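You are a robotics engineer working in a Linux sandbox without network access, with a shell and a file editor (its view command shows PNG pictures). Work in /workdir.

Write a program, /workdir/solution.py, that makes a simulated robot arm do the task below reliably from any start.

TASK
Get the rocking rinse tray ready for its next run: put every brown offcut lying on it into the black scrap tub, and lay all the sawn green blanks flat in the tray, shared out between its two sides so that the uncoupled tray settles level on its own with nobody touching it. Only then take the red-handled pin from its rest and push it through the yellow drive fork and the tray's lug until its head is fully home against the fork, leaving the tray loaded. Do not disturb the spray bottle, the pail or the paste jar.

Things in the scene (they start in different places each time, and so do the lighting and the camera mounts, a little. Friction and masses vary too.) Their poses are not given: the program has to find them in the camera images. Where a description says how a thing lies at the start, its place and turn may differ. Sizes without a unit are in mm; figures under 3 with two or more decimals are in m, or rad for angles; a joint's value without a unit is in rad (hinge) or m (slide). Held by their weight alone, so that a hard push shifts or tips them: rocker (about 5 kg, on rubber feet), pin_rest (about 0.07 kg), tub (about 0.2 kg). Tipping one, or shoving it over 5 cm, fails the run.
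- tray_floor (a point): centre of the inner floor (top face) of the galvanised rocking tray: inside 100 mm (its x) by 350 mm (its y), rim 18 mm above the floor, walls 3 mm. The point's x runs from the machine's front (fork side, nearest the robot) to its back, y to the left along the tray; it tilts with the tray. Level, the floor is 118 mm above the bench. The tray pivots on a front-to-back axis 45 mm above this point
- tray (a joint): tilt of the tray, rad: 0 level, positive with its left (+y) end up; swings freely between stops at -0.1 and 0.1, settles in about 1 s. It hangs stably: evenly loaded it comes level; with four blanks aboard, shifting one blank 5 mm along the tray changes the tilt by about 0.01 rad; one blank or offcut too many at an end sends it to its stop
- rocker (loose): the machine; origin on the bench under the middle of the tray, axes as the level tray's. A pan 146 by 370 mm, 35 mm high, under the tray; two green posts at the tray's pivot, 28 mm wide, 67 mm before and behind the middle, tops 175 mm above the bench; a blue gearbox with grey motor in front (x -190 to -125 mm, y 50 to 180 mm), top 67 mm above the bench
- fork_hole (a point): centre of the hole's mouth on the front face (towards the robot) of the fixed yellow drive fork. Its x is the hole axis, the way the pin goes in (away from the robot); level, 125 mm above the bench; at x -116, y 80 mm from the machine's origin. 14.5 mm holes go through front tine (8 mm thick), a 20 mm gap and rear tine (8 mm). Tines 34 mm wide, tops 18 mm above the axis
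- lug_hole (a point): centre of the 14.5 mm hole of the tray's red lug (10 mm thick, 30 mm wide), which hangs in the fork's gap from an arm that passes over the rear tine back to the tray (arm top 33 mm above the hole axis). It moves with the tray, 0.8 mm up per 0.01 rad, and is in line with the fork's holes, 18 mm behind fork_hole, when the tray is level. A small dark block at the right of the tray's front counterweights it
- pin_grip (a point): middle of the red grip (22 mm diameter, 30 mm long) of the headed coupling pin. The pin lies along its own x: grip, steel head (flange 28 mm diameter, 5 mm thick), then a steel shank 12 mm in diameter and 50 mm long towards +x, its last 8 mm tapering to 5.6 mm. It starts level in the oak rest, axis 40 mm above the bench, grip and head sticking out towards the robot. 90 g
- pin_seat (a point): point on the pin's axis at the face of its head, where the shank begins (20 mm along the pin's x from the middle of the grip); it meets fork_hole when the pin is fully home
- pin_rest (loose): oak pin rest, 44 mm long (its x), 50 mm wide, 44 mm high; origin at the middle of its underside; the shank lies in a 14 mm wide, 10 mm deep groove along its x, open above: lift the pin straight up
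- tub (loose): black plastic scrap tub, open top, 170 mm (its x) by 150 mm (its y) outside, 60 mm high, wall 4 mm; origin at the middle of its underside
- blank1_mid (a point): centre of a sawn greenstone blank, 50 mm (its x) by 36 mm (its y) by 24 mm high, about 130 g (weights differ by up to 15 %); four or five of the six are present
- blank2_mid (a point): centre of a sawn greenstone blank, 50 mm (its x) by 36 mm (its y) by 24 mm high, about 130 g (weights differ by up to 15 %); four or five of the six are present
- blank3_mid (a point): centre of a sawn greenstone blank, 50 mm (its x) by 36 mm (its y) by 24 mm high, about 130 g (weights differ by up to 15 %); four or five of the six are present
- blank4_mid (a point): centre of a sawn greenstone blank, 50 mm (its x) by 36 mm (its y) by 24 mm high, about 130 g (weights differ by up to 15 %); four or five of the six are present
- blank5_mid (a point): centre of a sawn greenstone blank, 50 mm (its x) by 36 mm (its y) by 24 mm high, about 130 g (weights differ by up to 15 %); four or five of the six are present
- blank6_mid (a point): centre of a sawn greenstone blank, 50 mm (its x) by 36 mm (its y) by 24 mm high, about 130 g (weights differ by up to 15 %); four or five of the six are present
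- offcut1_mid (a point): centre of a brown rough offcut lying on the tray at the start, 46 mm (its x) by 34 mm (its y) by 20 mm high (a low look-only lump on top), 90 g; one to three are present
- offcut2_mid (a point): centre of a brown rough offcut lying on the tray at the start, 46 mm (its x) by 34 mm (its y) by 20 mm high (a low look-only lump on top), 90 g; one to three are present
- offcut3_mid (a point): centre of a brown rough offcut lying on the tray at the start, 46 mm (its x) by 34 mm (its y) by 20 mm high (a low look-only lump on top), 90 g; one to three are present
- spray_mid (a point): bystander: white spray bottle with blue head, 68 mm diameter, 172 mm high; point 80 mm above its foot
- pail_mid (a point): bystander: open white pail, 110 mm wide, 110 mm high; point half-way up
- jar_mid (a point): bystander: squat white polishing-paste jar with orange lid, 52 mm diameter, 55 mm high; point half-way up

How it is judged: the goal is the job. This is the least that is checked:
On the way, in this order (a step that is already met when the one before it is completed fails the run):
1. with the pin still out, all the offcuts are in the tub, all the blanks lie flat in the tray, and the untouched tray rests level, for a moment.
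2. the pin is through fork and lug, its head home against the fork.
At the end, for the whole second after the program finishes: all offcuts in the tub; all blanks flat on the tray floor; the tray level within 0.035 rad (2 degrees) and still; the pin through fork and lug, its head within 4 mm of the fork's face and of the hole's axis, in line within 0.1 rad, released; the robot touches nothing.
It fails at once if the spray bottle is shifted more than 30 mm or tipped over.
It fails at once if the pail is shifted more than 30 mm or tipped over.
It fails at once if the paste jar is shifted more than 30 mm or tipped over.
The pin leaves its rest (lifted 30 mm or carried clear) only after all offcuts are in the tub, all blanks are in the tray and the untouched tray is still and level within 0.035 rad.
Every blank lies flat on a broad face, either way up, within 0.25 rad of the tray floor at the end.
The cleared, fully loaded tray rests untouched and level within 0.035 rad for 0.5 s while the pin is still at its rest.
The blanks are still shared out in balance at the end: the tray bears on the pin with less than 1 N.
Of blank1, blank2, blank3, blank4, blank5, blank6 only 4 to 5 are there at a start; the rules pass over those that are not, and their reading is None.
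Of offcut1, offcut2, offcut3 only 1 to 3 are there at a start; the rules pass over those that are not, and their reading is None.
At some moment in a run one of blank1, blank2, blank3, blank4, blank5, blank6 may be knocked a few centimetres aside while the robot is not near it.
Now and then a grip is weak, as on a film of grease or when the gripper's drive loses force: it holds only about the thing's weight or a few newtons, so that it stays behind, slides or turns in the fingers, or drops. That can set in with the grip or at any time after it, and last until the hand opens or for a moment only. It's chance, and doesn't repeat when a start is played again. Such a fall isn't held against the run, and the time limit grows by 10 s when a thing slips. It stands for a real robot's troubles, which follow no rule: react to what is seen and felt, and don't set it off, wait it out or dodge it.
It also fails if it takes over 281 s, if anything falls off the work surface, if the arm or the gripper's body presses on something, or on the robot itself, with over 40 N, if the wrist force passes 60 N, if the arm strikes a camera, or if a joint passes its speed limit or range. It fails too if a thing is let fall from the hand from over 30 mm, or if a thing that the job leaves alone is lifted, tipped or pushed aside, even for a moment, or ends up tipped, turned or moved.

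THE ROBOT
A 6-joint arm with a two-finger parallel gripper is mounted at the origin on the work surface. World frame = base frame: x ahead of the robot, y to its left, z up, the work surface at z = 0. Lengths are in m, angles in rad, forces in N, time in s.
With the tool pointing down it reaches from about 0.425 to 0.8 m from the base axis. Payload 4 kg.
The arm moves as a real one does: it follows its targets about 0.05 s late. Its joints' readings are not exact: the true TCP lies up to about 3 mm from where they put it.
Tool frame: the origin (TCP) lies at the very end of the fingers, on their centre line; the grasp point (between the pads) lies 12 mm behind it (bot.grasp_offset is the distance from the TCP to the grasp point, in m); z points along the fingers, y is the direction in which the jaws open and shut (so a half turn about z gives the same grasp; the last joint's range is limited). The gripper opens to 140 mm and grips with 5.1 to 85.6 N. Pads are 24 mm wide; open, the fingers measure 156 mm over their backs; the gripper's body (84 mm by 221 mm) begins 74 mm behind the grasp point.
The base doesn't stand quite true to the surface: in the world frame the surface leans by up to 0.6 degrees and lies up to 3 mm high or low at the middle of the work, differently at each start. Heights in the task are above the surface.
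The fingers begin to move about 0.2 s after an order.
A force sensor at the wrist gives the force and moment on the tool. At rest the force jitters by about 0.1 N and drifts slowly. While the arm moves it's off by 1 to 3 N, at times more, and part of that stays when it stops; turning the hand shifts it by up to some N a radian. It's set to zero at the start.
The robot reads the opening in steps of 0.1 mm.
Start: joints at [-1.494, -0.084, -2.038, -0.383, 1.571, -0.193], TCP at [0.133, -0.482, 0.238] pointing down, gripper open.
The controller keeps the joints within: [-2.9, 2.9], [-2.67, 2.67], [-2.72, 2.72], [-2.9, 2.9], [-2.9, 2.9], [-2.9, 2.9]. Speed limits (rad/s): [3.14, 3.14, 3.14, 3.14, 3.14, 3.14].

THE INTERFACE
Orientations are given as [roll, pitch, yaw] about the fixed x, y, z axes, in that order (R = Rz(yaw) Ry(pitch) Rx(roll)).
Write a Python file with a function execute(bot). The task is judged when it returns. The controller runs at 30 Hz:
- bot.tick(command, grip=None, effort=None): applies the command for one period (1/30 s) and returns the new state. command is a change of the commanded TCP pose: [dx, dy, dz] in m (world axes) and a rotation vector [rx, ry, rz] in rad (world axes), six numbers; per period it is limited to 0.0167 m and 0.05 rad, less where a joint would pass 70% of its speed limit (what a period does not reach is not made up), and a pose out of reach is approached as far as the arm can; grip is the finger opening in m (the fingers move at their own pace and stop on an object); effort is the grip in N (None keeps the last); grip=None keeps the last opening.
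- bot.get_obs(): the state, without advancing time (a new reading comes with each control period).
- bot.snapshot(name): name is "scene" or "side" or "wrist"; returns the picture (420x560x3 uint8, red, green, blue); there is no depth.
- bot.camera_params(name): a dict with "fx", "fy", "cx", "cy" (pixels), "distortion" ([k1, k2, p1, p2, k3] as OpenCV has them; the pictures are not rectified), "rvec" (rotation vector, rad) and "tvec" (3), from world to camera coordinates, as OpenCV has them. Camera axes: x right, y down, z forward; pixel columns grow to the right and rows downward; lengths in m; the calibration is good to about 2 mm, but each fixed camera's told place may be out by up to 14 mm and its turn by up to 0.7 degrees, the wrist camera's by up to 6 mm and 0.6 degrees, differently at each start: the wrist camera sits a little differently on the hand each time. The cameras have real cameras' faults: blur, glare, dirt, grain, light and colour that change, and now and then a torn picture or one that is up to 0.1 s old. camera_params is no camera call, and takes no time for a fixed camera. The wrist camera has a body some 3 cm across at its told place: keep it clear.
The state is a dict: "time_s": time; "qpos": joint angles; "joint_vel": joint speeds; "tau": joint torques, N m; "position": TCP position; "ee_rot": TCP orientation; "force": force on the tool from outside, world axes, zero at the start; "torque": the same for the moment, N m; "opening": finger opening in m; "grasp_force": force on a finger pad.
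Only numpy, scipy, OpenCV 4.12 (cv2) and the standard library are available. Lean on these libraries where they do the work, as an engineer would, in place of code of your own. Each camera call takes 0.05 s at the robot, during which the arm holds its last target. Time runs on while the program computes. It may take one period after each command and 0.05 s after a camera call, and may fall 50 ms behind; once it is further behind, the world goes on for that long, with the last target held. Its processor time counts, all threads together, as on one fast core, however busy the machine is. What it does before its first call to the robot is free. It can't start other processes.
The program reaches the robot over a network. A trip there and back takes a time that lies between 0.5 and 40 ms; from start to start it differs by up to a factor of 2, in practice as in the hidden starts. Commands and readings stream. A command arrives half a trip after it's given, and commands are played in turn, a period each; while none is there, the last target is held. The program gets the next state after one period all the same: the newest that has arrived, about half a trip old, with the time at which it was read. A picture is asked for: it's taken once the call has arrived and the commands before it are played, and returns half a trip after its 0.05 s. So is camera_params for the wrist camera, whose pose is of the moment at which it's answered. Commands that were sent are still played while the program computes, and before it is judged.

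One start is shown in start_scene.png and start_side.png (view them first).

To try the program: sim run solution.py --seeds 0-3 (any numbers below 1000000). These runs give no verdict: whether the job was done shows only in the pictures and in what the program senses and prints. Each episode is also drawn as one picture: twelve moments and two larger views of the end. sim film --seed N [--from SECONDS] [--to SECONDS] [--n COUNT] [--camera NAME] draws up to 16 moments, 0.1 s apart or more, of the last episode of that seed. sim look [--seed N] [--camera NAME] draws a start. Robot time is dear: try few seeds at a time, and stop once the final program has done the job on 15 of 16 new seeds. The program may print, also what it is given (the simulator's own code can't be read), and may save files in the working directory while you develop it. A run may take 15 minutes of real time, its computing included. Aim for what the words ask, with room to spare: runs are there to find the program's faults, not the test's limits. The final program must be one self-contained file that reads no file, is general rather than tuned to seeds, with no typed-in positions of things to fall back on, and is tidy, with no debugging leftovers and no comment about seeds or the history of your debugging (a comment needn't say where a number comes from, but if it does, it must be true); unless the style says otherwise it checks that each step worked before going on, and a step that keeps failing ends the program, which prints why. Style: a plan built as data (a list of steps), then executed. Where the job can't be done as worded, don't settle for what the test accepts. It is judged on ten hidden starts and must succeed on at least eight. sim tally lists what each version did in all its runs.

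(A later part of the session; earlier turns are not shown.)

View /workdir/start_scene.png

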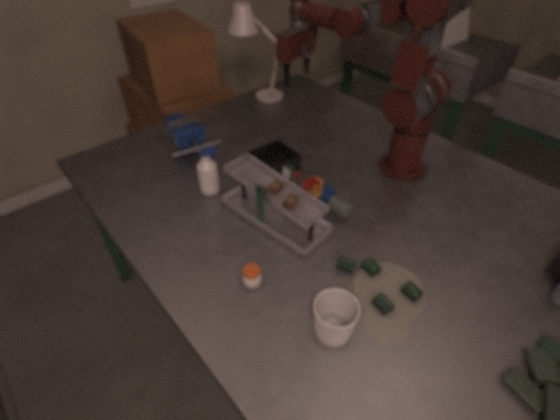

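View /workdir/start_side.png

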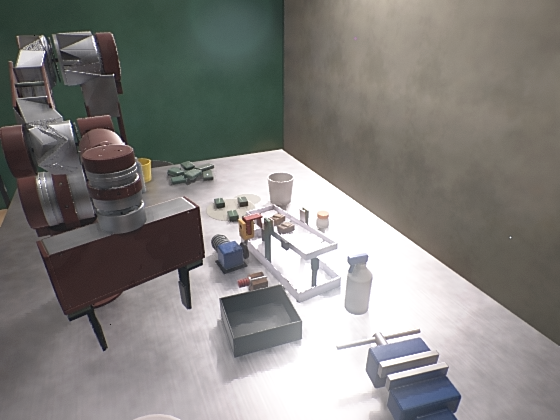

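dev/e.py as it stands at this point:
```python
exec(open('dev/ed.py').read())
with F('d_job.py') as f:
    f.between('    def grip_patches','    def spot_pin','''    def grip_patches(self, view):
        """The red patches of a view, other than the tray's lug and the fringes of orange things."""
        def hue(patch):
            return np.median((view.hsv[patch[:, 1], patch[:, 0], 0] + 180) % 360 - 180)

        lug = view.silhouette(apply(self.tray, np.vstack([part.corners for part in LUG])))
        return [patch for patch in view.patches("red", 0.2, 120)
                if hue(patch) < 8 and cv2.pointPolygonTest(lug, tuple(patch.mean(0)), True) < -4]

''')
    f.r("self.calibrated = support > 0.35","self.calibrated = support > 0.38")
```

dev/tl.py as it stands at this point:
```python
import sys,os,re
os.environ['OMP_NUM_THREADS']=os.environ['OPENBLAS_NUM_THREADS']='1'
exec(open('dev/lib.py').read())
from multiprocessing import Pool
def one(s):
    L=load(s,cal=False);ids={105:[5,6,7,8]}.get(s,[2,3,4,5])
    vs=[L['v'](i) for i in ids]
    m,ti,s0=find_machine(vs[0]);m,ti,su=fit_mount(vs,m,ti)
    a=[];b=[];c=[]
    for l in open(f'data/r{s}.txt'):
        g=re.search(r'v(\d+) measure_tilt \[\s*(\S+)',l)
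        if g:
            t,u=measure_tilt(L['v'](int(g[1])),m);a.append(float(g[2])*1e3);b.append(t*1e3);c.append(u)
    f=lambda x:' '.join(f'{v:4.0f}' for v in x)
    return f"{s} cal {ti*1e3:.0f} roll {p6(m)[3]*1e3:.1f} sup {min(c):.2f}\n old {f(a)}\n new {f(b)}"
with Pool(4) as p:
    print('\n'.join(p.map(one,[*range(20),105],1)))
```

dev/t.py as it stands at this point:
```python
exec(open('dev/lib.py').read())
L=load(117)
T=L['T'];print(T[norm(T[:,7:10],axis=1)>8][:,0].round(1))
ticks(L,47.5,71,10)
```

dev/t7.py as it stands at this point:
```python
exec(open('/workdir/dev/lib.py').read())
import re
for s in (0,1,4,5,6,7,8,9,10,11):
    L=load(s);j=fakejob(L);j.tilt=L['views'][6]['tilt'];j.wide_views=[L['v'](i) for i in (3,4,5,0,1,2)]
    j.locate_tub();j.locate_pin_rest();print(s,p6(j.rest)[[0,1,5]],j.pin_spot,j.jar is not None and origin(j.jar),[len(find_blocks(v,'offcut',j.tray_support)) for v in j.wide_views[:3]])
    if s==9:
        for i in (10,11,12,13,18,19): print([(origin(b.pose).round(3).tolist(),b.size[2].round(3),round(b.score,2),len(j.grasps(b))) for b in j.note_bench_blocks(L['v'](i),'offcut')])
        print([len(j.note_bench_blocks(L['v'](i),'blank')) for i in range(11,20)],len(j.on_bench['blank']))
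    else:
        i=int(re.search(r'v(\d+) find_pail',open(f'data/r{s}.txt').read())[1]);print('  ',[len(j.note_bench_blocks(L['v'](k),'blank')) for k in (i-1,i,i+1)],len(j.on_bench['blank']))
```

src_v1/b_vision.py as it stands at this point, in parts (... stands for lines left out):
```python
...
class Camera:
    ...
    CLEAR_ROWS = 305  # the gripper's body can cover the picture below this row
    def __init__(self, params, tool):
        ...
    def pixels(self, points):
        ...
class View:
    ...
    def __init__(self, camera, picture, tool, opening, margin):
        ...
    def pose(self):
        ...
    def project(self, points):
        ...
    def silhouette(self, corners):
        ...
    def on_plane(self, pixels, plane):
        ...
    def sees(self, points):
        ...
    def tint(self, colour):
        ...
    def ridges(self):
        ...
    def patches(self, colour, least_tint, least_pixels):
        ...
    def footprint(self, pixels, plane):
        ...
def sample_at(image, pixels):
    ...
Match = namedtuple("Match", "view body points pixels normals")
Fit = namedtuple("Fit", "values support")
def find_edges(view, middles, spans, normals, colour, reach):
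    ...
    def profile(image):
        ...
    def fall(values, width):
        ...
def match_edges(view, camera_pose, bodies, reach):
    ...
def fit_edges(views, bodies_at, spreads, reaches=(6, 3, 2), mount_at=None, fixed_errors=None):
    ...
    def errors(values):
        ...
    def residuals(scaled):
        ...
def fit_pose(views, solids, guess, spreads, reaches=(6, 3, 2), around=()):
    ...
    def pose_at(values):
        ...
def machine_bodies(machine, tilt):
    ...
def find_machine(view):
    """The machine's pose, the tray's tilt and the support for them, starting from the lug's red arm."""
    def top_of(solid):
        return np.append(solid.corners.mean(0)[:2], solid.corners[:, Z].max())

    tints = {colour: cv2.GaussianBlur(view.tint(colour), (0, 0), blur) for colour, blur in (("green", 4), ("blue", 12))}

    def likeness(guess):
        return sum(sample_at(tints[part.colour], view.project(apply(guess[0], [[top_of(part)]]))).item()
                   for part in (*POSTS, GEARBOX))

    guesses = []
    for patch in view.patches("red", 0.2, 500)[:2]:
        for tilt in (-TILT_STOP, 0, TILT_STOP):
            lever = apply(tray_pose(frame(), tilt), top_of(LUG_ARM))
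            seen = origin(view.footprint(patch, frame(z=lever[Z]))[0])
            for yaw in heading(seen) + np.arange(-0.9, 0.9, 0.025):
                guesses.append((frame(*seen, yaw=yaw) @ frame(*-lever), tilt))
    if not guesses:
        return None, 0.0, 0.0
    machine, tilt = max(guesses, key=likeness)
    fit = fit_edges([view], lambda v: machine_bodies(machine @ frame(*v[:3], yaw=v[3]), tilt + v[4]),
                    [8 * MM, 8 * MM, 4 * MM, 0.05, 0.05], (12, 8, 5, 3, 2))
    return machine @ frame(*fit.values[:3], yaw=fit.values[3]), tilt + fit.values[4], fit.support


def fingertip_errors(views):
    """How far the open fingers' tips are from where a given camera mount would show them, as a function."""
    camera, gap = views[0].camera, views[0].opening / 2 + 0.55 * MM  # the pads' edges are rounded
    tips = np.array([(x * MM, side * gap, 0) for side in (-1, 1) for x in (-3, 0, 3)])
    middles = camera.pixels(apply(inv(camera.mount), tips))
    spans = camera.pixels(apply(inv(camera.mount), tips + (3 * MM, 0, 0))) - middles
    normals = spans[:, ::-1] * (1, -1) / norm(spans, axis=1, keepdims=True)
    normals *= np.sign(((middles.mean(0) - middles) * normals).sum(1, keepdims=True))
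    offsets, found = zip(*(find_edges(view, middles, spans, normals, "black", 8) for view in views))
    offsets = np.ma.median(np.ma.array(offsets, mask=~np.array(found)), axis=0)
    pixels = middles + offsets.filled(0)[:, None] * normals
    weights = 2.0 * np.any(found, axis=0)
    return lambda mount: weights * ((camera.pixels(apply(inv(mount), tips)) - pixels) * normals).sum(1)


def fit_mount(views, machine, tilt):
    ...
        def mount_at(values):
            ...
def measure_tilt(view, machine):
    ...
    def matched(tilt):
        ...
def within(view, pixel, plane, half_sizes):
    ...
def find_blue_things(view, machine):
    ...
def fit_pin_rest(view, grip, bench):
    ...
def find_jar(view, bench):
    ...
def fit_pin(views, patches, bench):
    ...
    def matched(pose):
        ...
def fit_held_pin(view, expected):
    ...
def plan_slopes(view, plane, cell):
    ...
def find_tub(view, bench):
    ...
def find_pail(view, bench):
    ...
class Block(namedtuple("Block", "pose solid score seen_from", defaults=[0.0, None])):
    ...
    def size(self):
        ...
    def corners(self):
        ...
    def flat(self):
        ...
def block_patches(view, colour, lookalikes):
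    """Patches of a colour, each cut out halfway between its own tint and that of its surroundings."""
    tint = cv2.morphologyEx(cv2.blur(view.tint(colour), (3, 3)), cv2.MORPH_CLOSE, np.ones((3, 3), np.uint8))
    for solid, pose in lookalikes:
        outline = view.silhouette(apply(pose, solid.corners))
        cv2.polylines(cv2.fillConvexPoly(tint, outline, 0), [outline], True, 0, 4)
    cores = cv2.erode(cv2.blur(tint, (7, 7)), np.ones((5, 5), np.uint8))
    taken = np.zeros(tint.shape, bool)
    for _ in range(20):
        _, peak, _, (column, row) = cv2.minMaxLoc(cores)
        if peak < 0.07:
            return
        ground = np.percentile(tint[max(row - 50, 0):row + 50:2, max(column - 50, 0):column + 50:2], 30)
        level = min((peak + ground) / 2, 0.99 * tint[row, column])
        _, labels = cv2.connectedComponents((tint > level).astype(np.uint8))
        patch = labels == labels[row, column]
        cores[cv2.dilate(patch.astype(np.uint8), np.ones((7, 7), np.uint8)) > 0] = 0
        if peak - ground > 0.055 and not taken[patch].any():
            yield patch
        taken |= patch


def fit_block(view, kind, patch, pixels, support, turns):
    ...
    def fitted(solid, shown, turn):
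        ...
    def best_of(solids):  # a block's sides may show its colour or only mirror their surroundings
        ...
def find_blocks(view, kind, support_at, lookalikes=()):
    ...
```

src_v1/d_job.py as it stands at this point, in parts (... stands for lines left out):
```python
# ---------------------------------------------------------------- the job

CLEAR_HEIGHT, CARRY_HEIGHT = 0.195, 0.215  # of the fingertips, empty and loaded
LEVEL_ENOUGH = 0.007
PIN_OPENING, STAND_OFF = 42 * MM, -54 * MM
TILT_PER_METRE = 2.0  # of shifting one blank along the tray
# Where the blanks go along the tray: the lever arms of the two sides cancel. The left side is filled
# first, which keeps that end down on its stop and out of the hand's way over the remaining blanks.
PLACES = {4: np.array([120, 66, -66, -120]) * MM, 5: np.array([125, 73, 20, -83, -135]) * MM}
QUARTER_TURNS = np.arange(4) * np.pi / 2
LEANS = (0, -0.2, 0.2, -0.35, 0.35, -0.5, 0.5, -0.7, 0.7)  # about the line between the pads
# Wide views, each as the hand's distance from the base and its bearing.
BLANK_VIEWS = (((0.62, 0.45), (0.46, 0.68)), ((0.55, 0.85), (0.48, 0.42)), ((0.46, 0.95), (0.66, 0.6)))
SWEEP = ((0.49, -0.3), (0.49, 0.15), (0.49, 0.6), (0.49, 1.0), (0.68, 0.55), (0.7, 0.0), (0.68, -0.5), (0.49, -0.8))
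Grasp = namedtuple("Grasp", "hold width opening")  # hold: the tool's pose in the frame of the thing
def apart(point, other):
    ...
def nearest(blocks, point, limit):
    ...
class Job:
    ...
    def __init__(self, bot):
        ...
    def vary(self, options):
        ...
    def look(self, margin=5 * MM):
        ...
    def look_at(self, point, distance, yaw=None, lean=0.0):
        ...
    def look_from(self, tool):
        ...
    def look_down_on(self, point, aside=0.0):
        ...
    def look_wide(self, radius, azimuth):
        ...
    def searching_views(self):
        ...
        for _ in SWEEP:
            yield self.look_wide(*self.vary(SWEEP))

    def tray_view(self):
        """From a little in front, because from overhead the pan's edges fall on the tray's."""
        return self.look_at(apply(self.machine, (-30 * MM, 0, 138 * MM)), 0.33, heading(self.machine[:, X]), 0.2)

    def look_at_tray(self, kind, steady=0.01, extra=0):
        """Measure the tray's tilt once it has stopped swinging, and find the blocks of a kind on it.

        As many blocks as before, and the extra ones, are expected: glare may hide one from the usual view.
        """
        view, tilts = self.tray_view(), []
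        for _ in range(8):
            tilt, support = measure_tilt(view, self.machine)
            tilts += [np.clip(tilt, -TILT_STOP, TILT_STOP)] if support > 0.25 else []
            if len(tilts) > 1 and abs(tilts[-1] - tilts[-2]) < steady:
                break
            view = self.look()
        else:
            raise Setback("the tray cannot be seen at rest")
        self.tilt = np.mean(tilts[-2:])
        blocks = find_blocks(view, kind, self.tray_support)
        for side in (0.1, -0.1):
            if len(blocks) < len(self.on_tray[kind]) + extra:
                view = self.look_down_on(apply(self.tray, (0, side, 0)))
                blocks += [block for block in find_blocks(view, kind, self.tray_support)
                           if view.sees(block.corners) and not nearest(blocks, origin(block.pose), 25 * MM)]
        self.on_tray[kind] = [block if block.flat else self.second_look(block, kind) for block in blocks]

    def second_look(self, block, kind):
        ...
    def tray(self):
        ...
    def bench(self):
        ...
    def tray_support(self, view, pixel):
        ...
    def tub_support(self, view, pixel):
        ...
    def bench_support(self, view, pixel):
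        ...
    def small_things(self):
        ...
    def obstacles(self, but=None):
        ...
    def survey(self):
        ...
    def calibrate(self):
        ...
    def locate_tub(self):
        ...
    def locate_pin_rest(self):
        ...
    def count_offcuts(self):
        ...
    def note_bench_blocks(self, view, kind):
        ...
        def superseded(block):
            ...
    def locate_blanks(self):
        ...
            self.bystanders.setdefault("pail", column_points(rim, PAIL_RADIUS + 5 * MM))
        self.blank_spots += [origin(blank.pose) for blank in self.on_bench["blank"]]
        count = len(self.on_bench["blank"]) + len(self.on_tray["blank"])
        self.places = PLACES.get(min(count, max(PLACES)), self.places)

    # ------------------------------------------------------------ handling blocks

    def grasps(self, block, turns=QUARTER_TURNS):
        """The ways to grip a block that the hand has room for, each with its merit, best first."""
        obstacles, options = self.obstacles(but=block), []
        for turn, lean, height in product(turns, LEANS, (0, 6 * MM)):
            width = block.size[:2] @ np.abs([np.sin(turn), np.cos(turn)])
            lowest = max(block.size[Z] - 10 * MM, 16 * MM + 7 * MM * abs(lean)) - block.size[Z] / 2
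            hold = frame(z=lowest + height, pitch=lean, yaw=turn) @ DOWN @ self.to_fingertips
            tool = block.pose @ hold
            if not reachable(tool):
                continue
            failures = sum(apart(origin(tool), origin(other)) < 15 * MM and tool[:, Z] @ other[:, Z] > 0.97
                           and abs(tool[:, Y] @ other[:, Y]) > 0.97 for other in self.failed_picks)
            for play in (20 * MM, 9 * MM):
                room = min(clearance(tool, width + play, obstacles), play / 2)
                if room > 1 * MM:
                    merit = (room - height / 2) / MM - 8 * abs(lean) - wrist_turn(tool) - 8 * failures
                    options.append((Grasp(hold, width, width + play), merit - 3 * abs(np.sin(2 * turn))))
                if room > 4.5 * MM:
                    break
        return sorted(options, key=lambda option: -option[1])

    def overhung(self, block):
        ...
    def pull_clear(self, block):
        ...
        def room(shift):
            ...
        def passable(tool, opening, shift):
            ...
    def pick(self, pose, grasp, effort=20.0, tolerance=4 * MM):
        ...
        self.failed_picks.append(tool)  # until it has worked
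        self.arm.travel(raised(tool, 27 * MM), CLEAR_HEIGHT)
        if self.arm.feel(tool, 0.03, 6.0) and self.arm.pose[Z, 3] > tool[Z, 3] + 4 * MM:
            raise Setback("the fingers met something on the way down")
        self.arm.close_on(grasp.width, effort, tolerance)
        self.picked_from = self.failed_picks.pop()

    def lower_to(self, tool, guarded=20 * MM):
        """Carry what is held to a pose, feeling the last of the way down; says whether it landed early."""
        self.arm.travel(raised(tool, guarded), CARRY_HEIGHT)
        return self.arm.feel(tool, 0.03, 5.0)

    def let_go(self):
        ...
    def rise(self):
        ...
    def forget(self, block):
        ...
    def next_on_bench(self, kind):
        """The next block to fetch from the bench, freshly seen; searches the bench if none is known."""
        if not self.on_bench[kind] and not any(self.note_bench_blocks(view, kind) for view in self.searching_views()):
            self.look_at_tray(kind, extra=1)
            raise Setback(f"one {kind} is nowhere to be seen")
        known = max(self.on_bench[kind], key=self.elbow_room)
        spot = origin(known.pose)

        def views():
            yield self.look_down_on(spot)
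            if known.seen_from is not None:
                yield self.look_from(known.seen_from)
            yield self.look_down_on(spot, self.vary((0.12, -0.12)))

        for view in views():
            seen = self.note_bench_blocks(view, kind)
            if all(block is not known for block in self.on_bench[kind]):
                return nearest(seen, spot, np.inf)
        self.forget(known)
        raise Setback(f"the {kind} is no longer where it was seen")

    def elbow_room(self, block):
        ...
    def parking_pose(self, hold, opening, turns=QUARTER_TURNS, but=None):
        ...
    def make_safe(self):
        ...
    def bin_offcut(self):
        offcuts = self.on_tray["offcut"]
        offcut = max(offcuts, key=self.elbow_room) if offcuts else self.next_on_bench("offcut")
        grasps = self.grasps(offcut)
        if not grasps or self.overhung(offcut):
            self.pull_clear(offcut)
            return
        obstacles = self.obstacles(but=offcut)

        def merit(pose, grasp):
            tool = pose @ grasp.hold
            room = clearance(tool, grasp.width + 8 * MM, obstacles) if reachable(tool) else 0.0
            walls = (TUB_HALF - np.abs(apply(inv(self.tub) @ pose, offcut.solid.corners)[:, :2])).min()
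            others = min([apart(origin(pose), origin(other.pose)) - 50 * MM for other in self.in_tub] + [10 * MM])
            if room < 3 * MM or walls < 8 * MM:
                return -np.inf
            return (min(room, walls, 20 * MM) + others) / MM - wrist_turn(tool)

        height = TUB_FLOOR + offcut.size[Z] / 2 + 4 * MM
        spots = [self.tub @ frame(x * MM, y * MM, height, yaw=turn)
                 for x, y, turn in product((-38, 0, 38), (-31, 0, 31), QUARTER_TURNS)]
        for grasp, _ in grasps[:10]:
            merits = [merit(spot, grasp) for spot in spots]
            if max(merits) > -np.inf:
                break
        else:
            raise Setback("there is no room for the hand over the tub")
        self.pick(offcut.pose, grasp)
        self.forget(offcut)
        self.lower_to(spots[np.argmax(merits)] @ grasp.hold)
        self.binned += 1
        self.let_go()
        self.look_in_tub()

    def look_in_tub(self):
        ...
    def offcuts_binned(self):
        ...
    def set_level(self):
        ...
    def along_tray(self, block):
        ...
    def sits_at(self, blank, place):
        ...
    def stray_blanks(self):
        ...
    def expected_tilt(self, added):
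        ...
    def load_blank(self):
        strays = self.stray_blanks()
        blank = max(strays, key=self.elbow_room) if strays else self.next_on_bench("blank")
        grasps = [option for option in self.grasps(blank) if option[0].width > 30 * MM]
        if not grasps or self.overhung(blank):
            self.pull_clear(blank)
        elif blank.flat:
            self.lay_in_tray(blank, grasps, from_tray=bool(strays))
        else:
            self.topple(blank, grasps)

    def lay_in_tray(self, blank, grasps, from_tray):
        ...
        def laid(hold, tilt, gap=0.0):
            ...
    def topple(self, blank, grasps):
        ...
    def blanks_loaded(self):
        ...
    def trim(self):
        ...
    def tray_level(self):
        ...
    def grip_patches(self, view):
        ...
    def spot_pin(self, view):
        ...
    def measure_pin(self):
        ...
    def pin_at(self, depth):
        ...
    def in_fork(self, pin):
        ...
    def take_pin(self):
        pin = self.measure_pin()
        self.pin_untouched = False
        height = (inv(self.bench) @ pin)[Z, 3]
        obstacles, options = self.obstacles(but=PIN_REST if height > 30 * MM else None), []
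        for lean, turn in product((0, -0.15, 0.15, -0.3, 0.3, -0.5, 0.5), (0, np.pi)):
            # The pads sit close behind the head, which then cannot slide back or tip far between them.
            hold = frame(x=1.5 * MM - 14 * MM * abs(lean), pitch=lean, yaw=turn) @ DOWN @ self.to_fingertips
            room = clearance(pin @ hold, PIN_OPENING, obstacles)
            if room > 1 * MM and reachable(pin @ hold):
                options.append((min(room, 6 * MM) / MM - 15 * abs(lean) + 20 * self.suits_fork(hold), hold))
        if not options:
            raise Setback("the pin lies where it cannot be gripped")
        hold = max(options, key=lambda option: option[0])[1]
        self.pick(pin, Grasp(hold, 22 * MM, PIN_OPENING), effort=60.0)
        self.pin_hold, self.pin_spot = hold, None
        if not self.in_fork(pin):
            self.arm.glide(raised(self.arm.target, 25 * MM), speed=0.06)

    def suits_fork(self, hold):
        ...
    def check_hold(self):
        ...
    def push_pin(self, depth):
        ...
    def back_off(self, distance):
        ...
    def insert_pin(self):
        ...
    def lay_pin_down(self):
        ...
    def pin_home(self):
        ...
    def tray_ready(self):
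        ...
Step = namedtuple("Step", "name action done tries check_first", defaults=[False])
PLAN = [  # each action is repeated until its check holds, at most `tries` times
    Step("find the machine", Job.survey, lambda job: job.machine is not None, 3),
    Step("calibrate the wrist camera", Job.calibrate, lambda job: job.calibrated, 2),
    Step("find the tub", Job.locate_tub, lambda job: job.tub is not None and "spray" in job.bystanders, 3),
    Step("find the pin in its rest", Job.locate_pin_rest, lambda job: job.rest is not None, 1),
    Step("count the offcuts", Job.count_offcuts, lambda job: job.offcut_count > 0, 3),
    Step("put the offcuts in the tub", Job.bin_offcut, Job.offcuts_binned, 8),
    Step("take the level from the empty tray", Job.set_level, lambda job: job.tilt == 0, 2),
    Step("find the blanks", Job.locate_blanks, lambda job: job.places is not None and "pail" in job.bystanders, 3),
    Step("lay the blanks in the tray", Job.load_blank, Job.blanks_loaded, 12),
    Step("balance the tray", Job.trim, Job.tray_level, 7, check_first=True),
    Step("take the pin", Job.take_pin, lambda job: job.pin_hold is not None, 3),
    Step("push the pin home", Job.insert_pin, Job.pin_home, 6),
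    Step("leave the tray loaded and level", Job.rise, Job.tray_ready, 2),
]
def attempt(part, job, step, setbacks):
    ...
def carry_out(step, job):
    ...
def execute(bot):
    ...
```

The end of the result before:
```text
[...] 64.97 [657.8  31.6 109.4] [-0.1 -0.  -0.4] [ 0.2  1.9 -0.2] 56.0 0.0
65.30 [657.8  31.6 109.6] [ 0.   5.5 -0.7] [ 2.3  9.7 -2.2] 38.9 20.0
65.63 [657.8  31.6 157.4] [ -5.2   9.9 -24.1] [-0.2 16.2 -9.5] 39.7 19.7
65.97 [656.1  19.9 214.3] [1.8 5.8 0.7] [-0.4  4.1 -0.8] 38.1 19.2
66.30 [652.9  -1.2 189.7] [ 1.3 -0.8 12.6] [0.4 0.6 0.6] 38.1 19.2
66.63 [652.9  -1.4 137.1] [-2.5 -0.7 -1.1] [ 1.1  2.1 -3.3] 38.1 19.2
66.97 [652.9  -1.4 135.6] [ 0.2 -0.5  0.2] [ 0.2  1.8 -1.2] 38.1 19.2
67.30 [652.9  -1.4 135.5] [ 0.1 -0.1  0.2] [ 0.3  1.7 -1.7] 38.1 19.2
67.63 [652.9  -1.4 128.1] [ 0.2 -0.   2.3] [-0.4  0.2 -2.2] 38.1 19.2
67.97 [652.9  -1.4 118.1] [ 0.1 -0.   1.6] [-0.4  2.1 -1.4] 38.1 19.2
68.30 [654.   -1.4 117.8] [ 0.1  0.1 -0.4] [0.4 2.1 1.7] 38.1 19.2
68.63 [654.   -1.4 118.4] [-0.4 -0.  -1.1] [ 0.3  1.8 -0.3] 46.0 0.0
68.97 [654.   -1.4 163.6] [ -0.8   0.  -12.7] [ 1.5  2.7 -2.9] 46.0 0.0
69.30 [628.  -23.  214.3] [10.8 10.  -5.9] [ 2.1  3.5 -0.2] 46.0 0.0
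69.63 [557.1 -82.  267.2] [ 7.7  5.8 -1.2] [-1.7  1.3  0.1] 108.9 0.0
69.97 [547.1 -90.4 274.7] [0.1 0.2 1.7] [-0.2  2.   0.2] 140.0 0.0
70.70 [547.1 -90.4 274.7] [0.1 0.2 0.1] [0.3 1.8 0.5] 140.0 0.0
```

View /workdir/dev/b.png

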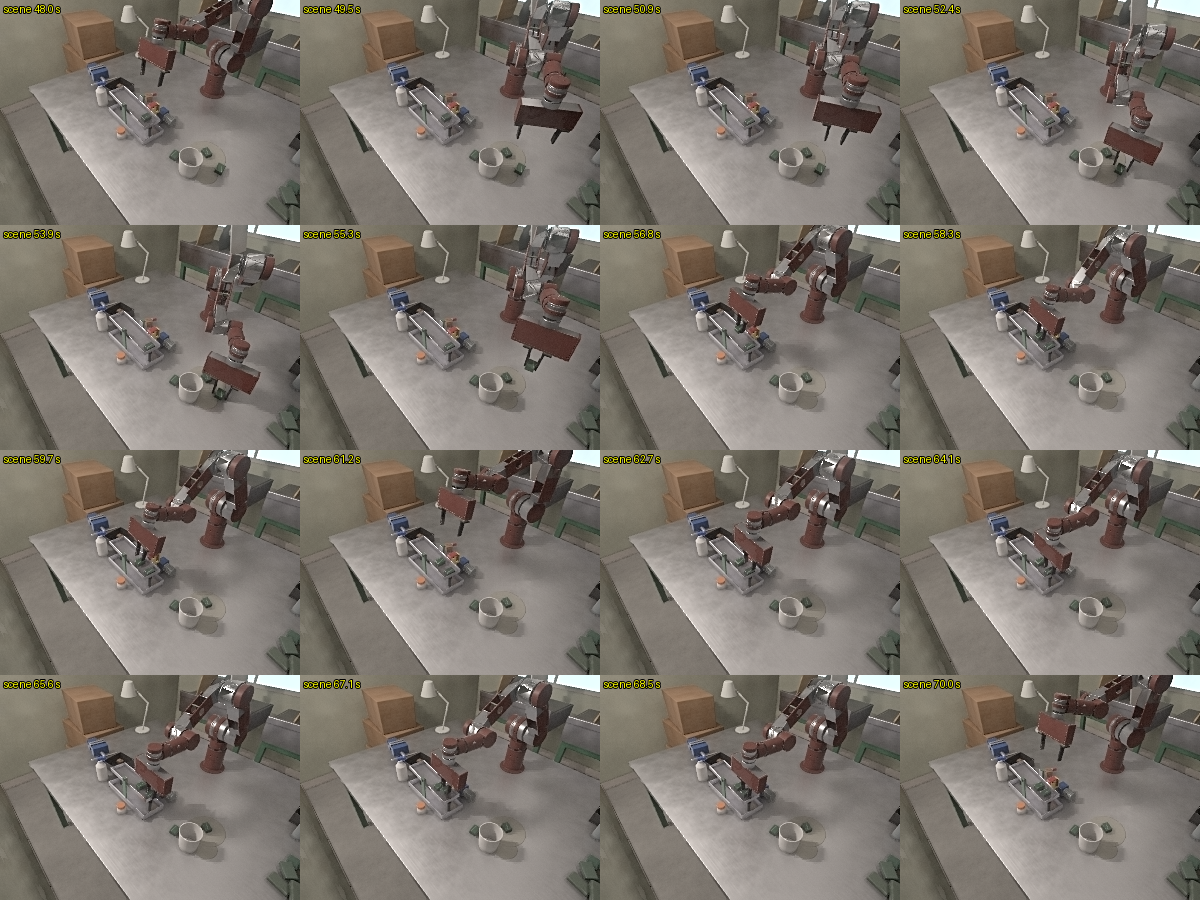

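```bash
cd /workdir && cat > dev/st.py <<'E'
import sys,os,re
os.environ['OMP_NUM_THREADS']=os.environ['OPENBLAS_NUM_THREADS']='1'
exec(open('dev/lib.py').read())
from multiprocessing import Pool
def one(s):
    L=load(s);j=fakejob(L);out=[];last=None
    for l in open(f'data/r{s}.txt'):
        g=re.search(r'v(\d+) measure_tilt \[\s*(\S+)',l)
        if g: j.tilt=float(g[2])
        g=re.search(r'v(\d+) find_blocks',l)
        if g and g[1]!=last:
            last=g[1];v=L['v'](int(last))
            for kind,nm,sup in (('offcut','tray',j.tray_support),('blank','tray',j.tray_support),('blank','bench',j.bench_support)):
                for b in find_blocks(v,kind,sup,[(so,j.machine) for so in FORK+POSTS] if nm=='bench' else ()):
                    if not v.sees(b.corners): continue
                    m=cv2.fillConvexPoly(np.zeros((420,560),'uint8'),v.silhouette(b.corners),1);ring=cv2.dilate(m,np.ones((15,15),'uint8'))>m;m=m>0
                    out.append((kind+nm,s,int(last),b.score,np.median(v.tint(b.solid.colour)[m]),np.median(v.rgb[m].mean(1)),np.median(v.brightness[m])-np.median(v.brightness[ring])))
    return out
with Pool(4) as p: R=sum(p.map(one,[*range(20),111,115,117],1),[])
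for k in ('offcuttray','blanktray','blankbench'):
    A=np.array([r[1:] for r in R if r[0]==k]);print(k,len(A),(A[:,2]<.72).sum());print(np.percentile(A[:,2:],[0,2,10,50,90,100],axis=0));print(A[np.argsort(A[:,2])[:10]])
E
python3 dev/st.py
cat > dev/t.py <<'E'
exec(open('dev/lib.py').read())
L=load(111);j=fakejob(L);j.tilt=-.1;j.pin_untouched=False
j.bystanders['pail']=column_points(np.array([0.7054, 0.305 , 0.1126]),PAIL_RADIUS+.005)
j.on_tray['blank']=find_blocks(L['v'](24),'blank',j.tray_support)
for i in (25,28,31):
    j.on_bench['blank']=[];j.note_bench_blocks(L['v'](i),'blank')
    for b in j.on_bench['blank']:
        t=time.time();g=j.grasps(b);t=time.time()-t
        d=j.grasps(b,np.arange(0,2*np.pi,np.pi/10))
        print(i,p6(b.pose),j.elbow_room(b),j.overhung(b),len(g),[round(x[1],1) for x in g[:3]],len(d),[(p6(x[0].hold@DOWN)[3:].round(2),round(x[0].width,3)) for x in d[:3]],t)
E
python3 dev/t.py
```

```text
offcuttray 92 6
[[  0.6352   0.1084  54.3435  -0.7465]
 [  0.6376   0.1087  56.9449  -0.6357]
 [  0.7634   0.2082  61.756   -0.4878]
 [  0.8477   0.2944  88.622   -0.3291]
 [  0.9015   0.3213 126.1173  -0.1691]
 [  0.9225   0.3384 249.591    0.0481]]
[[115.      16.       0.6352   0.1084 249.3861   0.0471]
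 [115.      24.       0.6367   0.109  249.591    0.0481]
 [115.      26.       0.6378   0.1091 249.424    0.0463]
 [115.      18.       0.6401   0.1086 249.3866   0.0469]
 [115.      20.       0.6451   0.1087 249.3985   0.0455]
 [115.      22.       0.6469   0.1089 249.442    0.0456]
 [  3.       5.       0.7222   0.1991  90.5864  -0.7465]
 [ 18.       7.       0.7358   0.2387  56.9957  -0.2105]
 [117.       5.       0.7629   0.2956  80.2828  -0.2243]
 [ 13.       7.       0.7631   0.2963  83.3003  -0.4009]]
blanktray 354 3
[[  0.6905   0.1031  39.8227  -0.7929]
 [  0.7677   0.1099  43.2256  -0.719 ]
 [  0.8267   0.1289  61.1147  -0.5401]
 [  0.9023   0.192   80.3437  -0.3102]
 [  0.9402   0.2359 105.2332  -0.1095]
 [  0.9786   0.2636 152.4005   0.0167]]
[[  2.      24.       0.6905   0.1036  90.0255  -0.7826]
 [  2.      27.       0.6943   0.1031  90.2005  -0.7779]
 [  2.      18.       0.7109   0.1036  90.1455  -0.7806]
 [  2.      15.       0.747    0.1043  90.4498  -0.7929]
 [  2.      21.       0.7514   0.1037  89.8172  -0.7733]
 [117.      43.       0.7633   0.1183  95.9168  -0.5148]
 [  0.      35.       0.765    0.1492 147.2797  -0.4456]
 [117.      18.       0.7677   0.172   61.1485  -0.3011]
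 [117.      34.       0.7677   0.1167  95.4446  -0.4982]
 [117.      15.       0.7824   0.1672  64.3549  -0.3087]]
blankbench 240 14
[[  0.6691   0.0794  28.4863  -0.5991]
 [  0.6835   0.1036  39.2988  -0.5357]
 [  0.7531   0.1411  48.6834  -0.4544]
 [  0.846    0.1861  74.8687  -0.3584]
 [  0.8941   0.2293  95.468   -0.2107]
 [  0.953    0.2637 152.9978   0.0803]]
[[111.      13.       0.6691   0.0905 104.4025  -0.0081]
 [  8.       7.       0.6789   0.1417  67.1031  -0.3817]
 [  6.       7.       0.6791   0.1421  90.3748  -0.1591]
 [111.      42.       0.6795   0.1864  81.0554  -0.2888]
 [111.      36.       0.683    0.1855  80.272   -0.2962]
 [  8.      10.       0.6836   0.1412  64.7434  -0.381 ]
 [  8.      16.       0.6846   0.141   61.7975  -0.3815]
 [111.      48.       0.6874   0.1858  79.9435  -0.2976]
 [  1.      10.       0.7087   0.1837  38.6477  -0.2448]
 [ 10.      18.       0.7088   0.1067  94.4053  -0.5991]]
25 [0.65   0.2065 0.0149 0.0023 0.0031 2.4538] 0.05303285864022761 False 0 [] 24 [(array([-0.  ,  0.  , -0.94]), np.float64(0.062)), (array([-0. ,  0. ,  2.2]), np.float64(0.062)), (array([-0.  , -0.2 , -0.94]), np.float64(0.062))] 0.16017985343933105
25 [0.5553 0.1852 0.0149 0.003  0.0025 2.6861] 0.0500762839216807 False 28 [np.float64(8.8), np.float64(7.2), np.float64(6.8)] 140 [(array([-0.  ,  0.  ,  3.14]), np.float64(0.036)), (array([-0.  , -0.2 ,  3.14]), np.float64(0.036)), (array([-0.,  0.,  0.]), np.float64(0.036))] 0.14583420753479004
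28 [0.636  0.2102 0.0149 0.0023 0.0032 2.429 ] 0.05430210709010139 False 0 [] 26 [(array([-0.  ,  0.  , -0.94]), np.float64(0.062)), (array([-0.  ,  0.  , -0.94]), np.float64(0.062)), (array([-0. ,  0. ,  2.2]), np.float64(0.062))] 0.13959598541259766
28 [0.5552 0.185  0.0149 0.003  0.0025 2.681 ] 0.04981898462985726 False 28 [np.float64(8.7), np.float64(7.2), np.float64(6.8)] 145 [(array([-0.  ,  0.  ,  3.14]), np.float64(0.036)), (array([-0.  , -0.2 ,  3.14]), np.float64(0.036)), (array([-0.,  0.,  0.]), np.float64(0.036))] 0.1535179615020752
31 [0.6479 0.1999 0.0149 0.0022 0.0032 2.4272] 0.05329514829760679 False 0 [] 24 [(array([-0.  ,  0.  , -0.94]), np.float64(0.062)), (array([-0. ,  0. ,  2.2]), np.float64(0.062)), (array([-0.  ,  0.  , -0.94]), np.float64(0.062))] 0.1719965934753418
31 [0.5553 0.1851 0.0149 0.003  0.0025 2.677 ] 0.04997134608287808 False 28 [np.float64(8.6), np.float64(7.2), np.float64(6.6)] 146 [(array([-0.  ,  0.  ,  3.14]), np.float64(0.036)), (array([-0.  , -0.2 ,  3.14]), np.float64(0.036)), (array([-0.,  0.,  0.]), np.float64(0.036))] 0.15681028366088867
```

```bash
cd /workdir && cat > dev/e.py <<'E'
exec(open('dev/ed.py').read())
with F('b_vision.py') as f:
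    f.between('''    machine, tilt = max(guesses, key=likeness)''','def fingertip_errors','''    return fit_machine(view, *max(guesses, key=likeness), height_spread=4 * MM)


def fit_machine(view, machine, tilt, height_spread):
    """The machine's pose, the tray's tilt and the support for them, from values that are roughly right."""
    fit = fit_edges([view], lambda v: machine_bodies(machine @ frame(*v[:3], yaw=v[3]), tilt + v[4]),
                    [8 * MM, 8 * MM, height_spread, 0.05, 0.05], (12, 8, 5, 3, 2))
    return machine @ frame(*fit.values[:3], yaw=fit.values[3]), tilt + fit.values[4], fit.support


''')
    f.r('''        if peak - ground > 0.055 and not taken[patch].any():''','''        glare = np.median(view.rgb[patch]) > 210
        if peak - ground > 0.055 and not glare and not taken[patch].any():''')
with F('d_job.py') as f:
    f.r('''LEVEL_ENOUGH = 0.007
''','''LEVEL_ENOUGH = 0.007
DOUBTFUL = 0.68  # a block on the tray that scores less has to be seen a second time
''')
    f.r('''    def look_at_tray(self''','''    def read_tilt(self, view):
        """The tray's tilt and the support for it; follows the machine if that has been nudged."""
        reading = measure_tilt(view, self.machine)
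        if reading[1] < 0.6:
            moved = fit_machine(view, self.machine, reading[0], height_spread=0.02 * MM)[0]
            again = measure_tilt(view, moved)
            if again[1] > reading[1] + 0.08:
                self.machine, reading = moved, again
        return reading

    def look_at_tray(self''')
    f.r("tilt, support = measure_tilt(view, self.machine)","tilt, support = self.read_tilt(view)")
    f.between("        self.on_tray[kind] = [block if block.flat","    @property",'''        blocks = [block if block.flat and block.score > DOUBTFUL else self.second_look(block, kind) for block in blocks]
        self.on_tray[kind] = [block for block in blocks if block]

    def second_look(self, block, kind):
        """A block on the tray seen afresh from overhead, where its postures cannot be confused, or None."""
        spot = origin(block.pose)
        seen = find_blocks(self.look_down_on(spot), kind, self.tray_support)
        return nearest(seen, spot, 25 * MM) or (block if block.score > DOUBTFUL else None)

''')
    f.between("    def grasps(self","    def lower_to",'''    def grasps(self, block, turns=QUARTER_TURNS, leans=LEANS, move=frame()):
        """The ways to grip a block, after a move if given, that the hand has room for, with merits, best first."""
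        obstacles, options = self.obstacles(but=block), []
        for turn, lean, height in product(turns, leans, (0, 6 * MM)):
            width = block.size[:2] @ np.abs([np.sin(turn), np.cos(turn)])
            lowest = max(block.size[Z] - 10 * MM, 16 * MM + 7 * MM * abs(lean)) - block.size[Z] / 2
            hold = frame(z=lowest + height, pitch=lean, yaw=turn) @ DOWN @ self.to_fingertips
            tool = move @ block.pose @ hold
            if not reachable(tool) or clearance(tool, width, obstacles) < 1 * MM:  # nothing else may be pinched
                continue
            failures = sum(apart(origin(tool), origin(other)) < 15 * MM and tool[:, Z] @ other[:, Z] > 0.97
                           and abs(tool[:, Y] @ other[:, Y]) > 0.97 for other in self.failed_picks)
            for play in (20 * MM, 9 * MM):
                room = min(clearance(tool, width + play, obstacles), play / 2)
                if room > 1 * MM:
                    merit = (room - height / 2) / MM - 8 * abs(lean) - wrist_turn(tool) - 8 * failures
                    options.append((Grasp(hold, width, width + play), merit - 3 * abs(np.sin(2 * turn))))
                if room > 4.5 * MM:
                    break
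        return sorted(options, key=lambda option: -option[1])

    def overhung(self, block, move=frame()):
        """Whether something stands in the way of lifting a block straight up, after a move if given."""
        points = apply(inv(move @ block.pose), self.obstacles(but=block))
        return bool(((np.abs(points[:, :2]) < block.size[:2] / 2).all(1) & (points[:, Z] > 50 * MM)).any())

    def lies_free(self, block, move=frame()):
        return not self.overhung(block, move) and bool(self.grasps(block, leans=LEANS[:3], move=move))

    def easiest(self, blocks):
        blocks = sorted(blocks, key=self.elbow_room, reverse=True)
        return next(filter(self.lies_free, blocks), blocks[0])

    def pull_clear(self, block):
        """Slide a hemmed-in block to more room: gripped at any angle that fits, or else under the fingertips."""
        obstacles, middle = self.obstacles(but=block), origin(block.pose)
        beside = obstacles[apply(inv(block.pose), obstacles)[:, Z] > -5 * MM]

        def room(shift):
            return norm((beside - middle - shift)[:, :2], axis=1).min()

        def move(shift, twist):
            return frame(*middle + shift, yaw=twist) @ frame(*-middle)

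        def passable(tool, opening, shift, twist):
            path = (move(shift * share, twist * share) @ tool for share in (1, 2 / 3, 1 / 3))
            return all(reachable(pose) and clearance(pose, opening, obstacles) > 2 * MM for pose in path)

        shifts = [length * (block.pose @ frame(yaw=way))[:3, X]
                  for length, way in product((15 * MM, 35 * MM, 60 * MM), np.arange(0, 2 * np.pi, np.pi / 8))]
        shifts = [shift for shift in shifts if min(room(shift / 3), room(shift * 2 / 3)) >= min(room(0), 40 * MM)]
        shifts = sorted(shifts, key=room, reverse=True)[:12]
        twists = (0, 0.6, -0.6) if room(0) > 35 * MM else (0,)
        ways = [(shift, twist) for twist in twists for shift in shifts if self.lies_free(block, move(shift, twist))]
        ways += [(shift, 0) for shift in shifts]
        grasps = self.grasps(block, np.arange(0, 2 * np.pi, np.pi / 10))[:12]
        for way, (grasp, _) in product(ways, grasps):
            if passable(block.pose @ grasp.hold, grasp.opening, *way):
                self.pick(block.pose, grasp, effort=10.0, tolerance=grasp.width - 18 * MM)
                self.arm.feel(raised(move(*way) @ self.arm.target, 2 * MM), 0.04, 6.0)
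                self.let_go()
                block.pose[:] = move(*way) @ block.pose
                return
        touches = [block.pose @ frame(z=block.size[Z] / 2, pitch=lean, yaw=turn) @ frame(x=-12 * MM * np.sign(lean))
                   @ DOWN for lean, turn in product(LEANS, np.arange(0, 2 * np.pi, np.pi / 6))]
        touches = [tool for tool in touches if reachable(tool) and clearance(tool, 0.0, obstacles) > 2 * MM]
        for (shift, twist), tool in product(ways, touches[:12]):
            if not twist and passable(tool, 0.0, shift, 0):
                self.arm.open(1 * MM)
                self.arm.travel(raised(tool, 25 * MM), CLEAR_HEIGHT)
                self.arm.feel(raised(tool, 5 * MM), 0.02, 5.0)
                self.arm.stroke(shift)
                block.pose[:3, 3] += shift
                return
        raise Setback("there is no room for the fingers")

    def pick(self, pose, grasp, effort=20.0, tolerance=4 * MM, strain=6.0):
        """Grip the thing at a pose, without lifting it yet; a side force over the strain means it is not free."""
        tool = pose @ grasp.hold
        self.arm.spread(grasp.opening)
        self.arm.wait(0.2)
        self.failed_picks.append(tool)  # until it has worked
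        self.arm.travel(raised(tool, 27 * MM), CLEAR_HEIGHT)
        if self.arm.feel(tool, 0.03, 6.0) and self.arm.pose[Z, 3] > tool[Z, 3] + 4 * MM:
            raise Setback("the fingers met something on the way down")
        at_rest = self.arm.force
        self.arm.close_on(grasp.width, effort, tolerance)
        if apart(self.arm.force, at_rest) > strain:
            self.arm.open(grasp.opening)
            raise Setback("the fingers caught on something")
        self.picked_from = self.failed_picks.pop()

''')
    f.r("known = max(self.on_bench[kind], key=self.elbow_room)","known = self.easiest(self.on_bench[kind])")
    f.r("max(offcuts, key=self.elbow_room)","self.easiest(offcuts)")
    f.r("max(strays, key=self.elbow_room)","self.easiest(strays)")
    f.r("PIN_OPENING), effort=60.0)","PIN_OPENING), effort=60.0, strain=20.0)")
E
python3 dev/e.py; cat > dev/t.py <<'E'
exec(open('dev/lib.py').read())
L=load(117);j=fakejob(L);j.tilt=-.1;j.pin_untouched=False
j.on_tray['blank']=find_blocks(L['v'](18),'blank',j.tray_support)
print([(round(g.width,3),round(m,1)) for g,m in j.grasps(j.on_tray['blank'][1])][:30])
for i in (18,19,20,23,27,31,33,34,42,45): print(i,j.read_tilt(L['v'](i)),p6(j.machine))
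L=load(115);j=fakejob(L);print(find_blocks(L['v'](16),'offcut',j.tray_support))
L=load(111);j=fakejob(L);j.tilt=-.1;j.pin_untouched=False
j.bystanders['pail']=column_points(np.array([0.7054, 0.305 , 0.1126]),PAIL_RADIUS+.005)
j.on_tray['blank']=find_blocks(L['v'](24),'blank',j.tray_support)
j.pick=lambda *a,**k:print('pick');j.arm.feel=lambda *a:0;j.let_go=lambda:0
for n in (2,1):
    j.on_bench['blank']=[];j.note_bench_blocks(L['v'](25),'blank');j.on_bench['blank']=j.on_bench['blank'][:n]
    print('easiest',origin(j.easiest(j.on_bench['blank']).pose));b=j.on_bench['blank'][0]
    t=time.time();j.pull_clear(b);print(p6(b.pose),j.lies_free(b),time.time()-t)
# side force at closing in recorded runs
for s in (1,2,3,4,5,6,7,8,10,11,111,117):
    T=load(s)['T'];k=np.flatnonzero((T[1:,11]>5)&(T[:-1,11]<=5))
    print(s,np.array([norm(T[min(i+5,len(T)-1),7:9]-T[i-10,7:9]) for i in k]).round(1))
E
python3 dev/t.py; awk 'length>120' src/*.py
```

```text
[(np.float64(0.05), np.float64(3.0)), (np.float64(0.05), np.float64(2.8)), (np.float64(0.05), np.float64(1.7)), (np.float64(0.05), np.float64(1.5)), (np.float64(0.05), np.float64(1.4)), (np.float64(0.05), np.float64(1.4)), (np.float64(0.05), np.float64(1.2)), (np.float64(0.05), np.float64(1.2)), (np.float64(0.05), np.float64(0.2)), (np.float64(0.05), np.float64(0.2)), (np.float64(0.05), np.float64(0.1)), (np.float64(0.05), np.float64(0.1)), (np.float64(0.05), np.float64(0.0)), (np.float64(0.05), np.float64(0.0)), (np.float64(0.05), np.float64(0.0)), (np.float64(0.05), np.float64(-0.0)), (np.float64(0.05), np.float64(-0.1)), (np.float64(0.05), np.float64(-0.2)), (np.float64(0.05), np.float64(-1.0)), (np.float64(0.05), np.float64(-1.0)), (np.float64(0.05), np.float64(-1.1)), (np.float64(0.05), np.float64(-1.1)), (np.float64(0.05), np.float64(-1.2)), (np.float64(0.05), np.float64(-1.2)), (np.float64(0.05), np.float64(-1.2)), (np.float64(0.05), np.float64(-1.3)), (np.float64(0.05), np.float64(-1.3)), (np.float64(0.05), np.float64(-1.5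)), (np.float64(0.05), np.float64(-1.6)), (np.float64(0.05), np.float64(-1.6))]
18 (np.float64(-0.10013675775768335), np.float64(0.6944444444444444)) [ 0.6481 -0.1167  0.0016  0.0027  0.001  -0.0403]
19 (np.float64(-0.101988285189387), np.float64(0.6583333333333333)) [ 0.6479 -0.122   0.0015  0.0027  0.001  -0.0537]
20 (np.float64(-0.10217995554412321), np.float64(0.6731301939058172)) [ 0.6479 -0.122   0.0015  0.0027  0.001  -0.0537]
23 (np.float64(-0.10206440547163237), np.float64(0.6564245810055865)) [ 0.6479 -0.122   0.0015  0.0027  0.001  -0.0537]
27 (np.float64(-0.025921491582279493), np.float64(0.649171270718232)) [ 0.6479 -0.122   0.0015  0.0027  0.001  -0.0537]
31 (np.float64(-0.02673999442418299), np.float64(0.625)) [ 0.6479 -0.122   0.0015  0.0027  0.001  -0.0537]
33 (np.float64(0.03825736365116658), np.float64(0.6703296703296703)) [ 0.6479 -0.122   0.0015  0.0027  0.001  -0.0537]
34 (np.float64(0.03855441035985583), np.float64(0.6564245810055865)) [ 0.6479 -0.122   0.0015  0.0027  0.001  -0.0537]
42 (np.float64(0.010069052923237938), np.float64(0.6675977653631285)) [ 0.6479 -0.122   0.0015  0.0027  0.001  -0.0537]
45 (np.float64(0.010108565266315908), np.float64(0.6493150684931507)) [ 0.6479 -0.122   0.0015  0.0027  0.001  -0.0537]
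[]
easiest [0.5553 0.1852 0.0149]
pick
[0.6834 0.1963 0.015  0.0023 0.0031 3.0538] True 1.7165758609771729
easiest [0.65   0.2065 0.0149]
pick
[0.5926 0.2239 0.0148 0.0023 0.0031 2.4538] True 1.6409850120544434
1 [0.2 0.2 0.3 0.5 0.5 0.1 0.2 0.2 0.5 0.2]
2 [0.5 0.4 0.5 0.2 0.4 0.3 0.4 0.1 0.1 0.4]
3 [0.5 1.  0.3 0.1 0.  0.8 0.2]
4 [0.2 0.2 0.1 0.5 0.1 0.1 0.3 0.5 0.4]
5 [0.4 0.2 0.4 0.3 0.6 0.4 0.3 0.2 0.3 0.4]
6 [0.4 0.5 0.3 0.2 0.3 0.4 0.1 0.4 0.3]
7 [0.3 0.5 0.3 0.2 0.3 0.4 0.5 0.2 0.3]
8 [0.3 0.5 0.4 0.6 0.3 0.2 0.5 0.5 0.2 0.2]
10 [ 0.2  0.5  0.3  0.4  0.2  0.3  0.4  0.4  0.1  0.7  6.3  1.  12.6  0.6]
11 [0.6 0.4 0.1 0.2 0.5 0.6 0.3 0.6 0.5 0.4 0.2]
111 [0.3 0.3 0.2 0.3 0.3 0.1 0.4 0.2 0.5 0.3 0.3 0.7 0.3 0.3]
117 [0.4 0.4 0.5 8.8 0.6 0.5 0.6 0.5 0.1]
```

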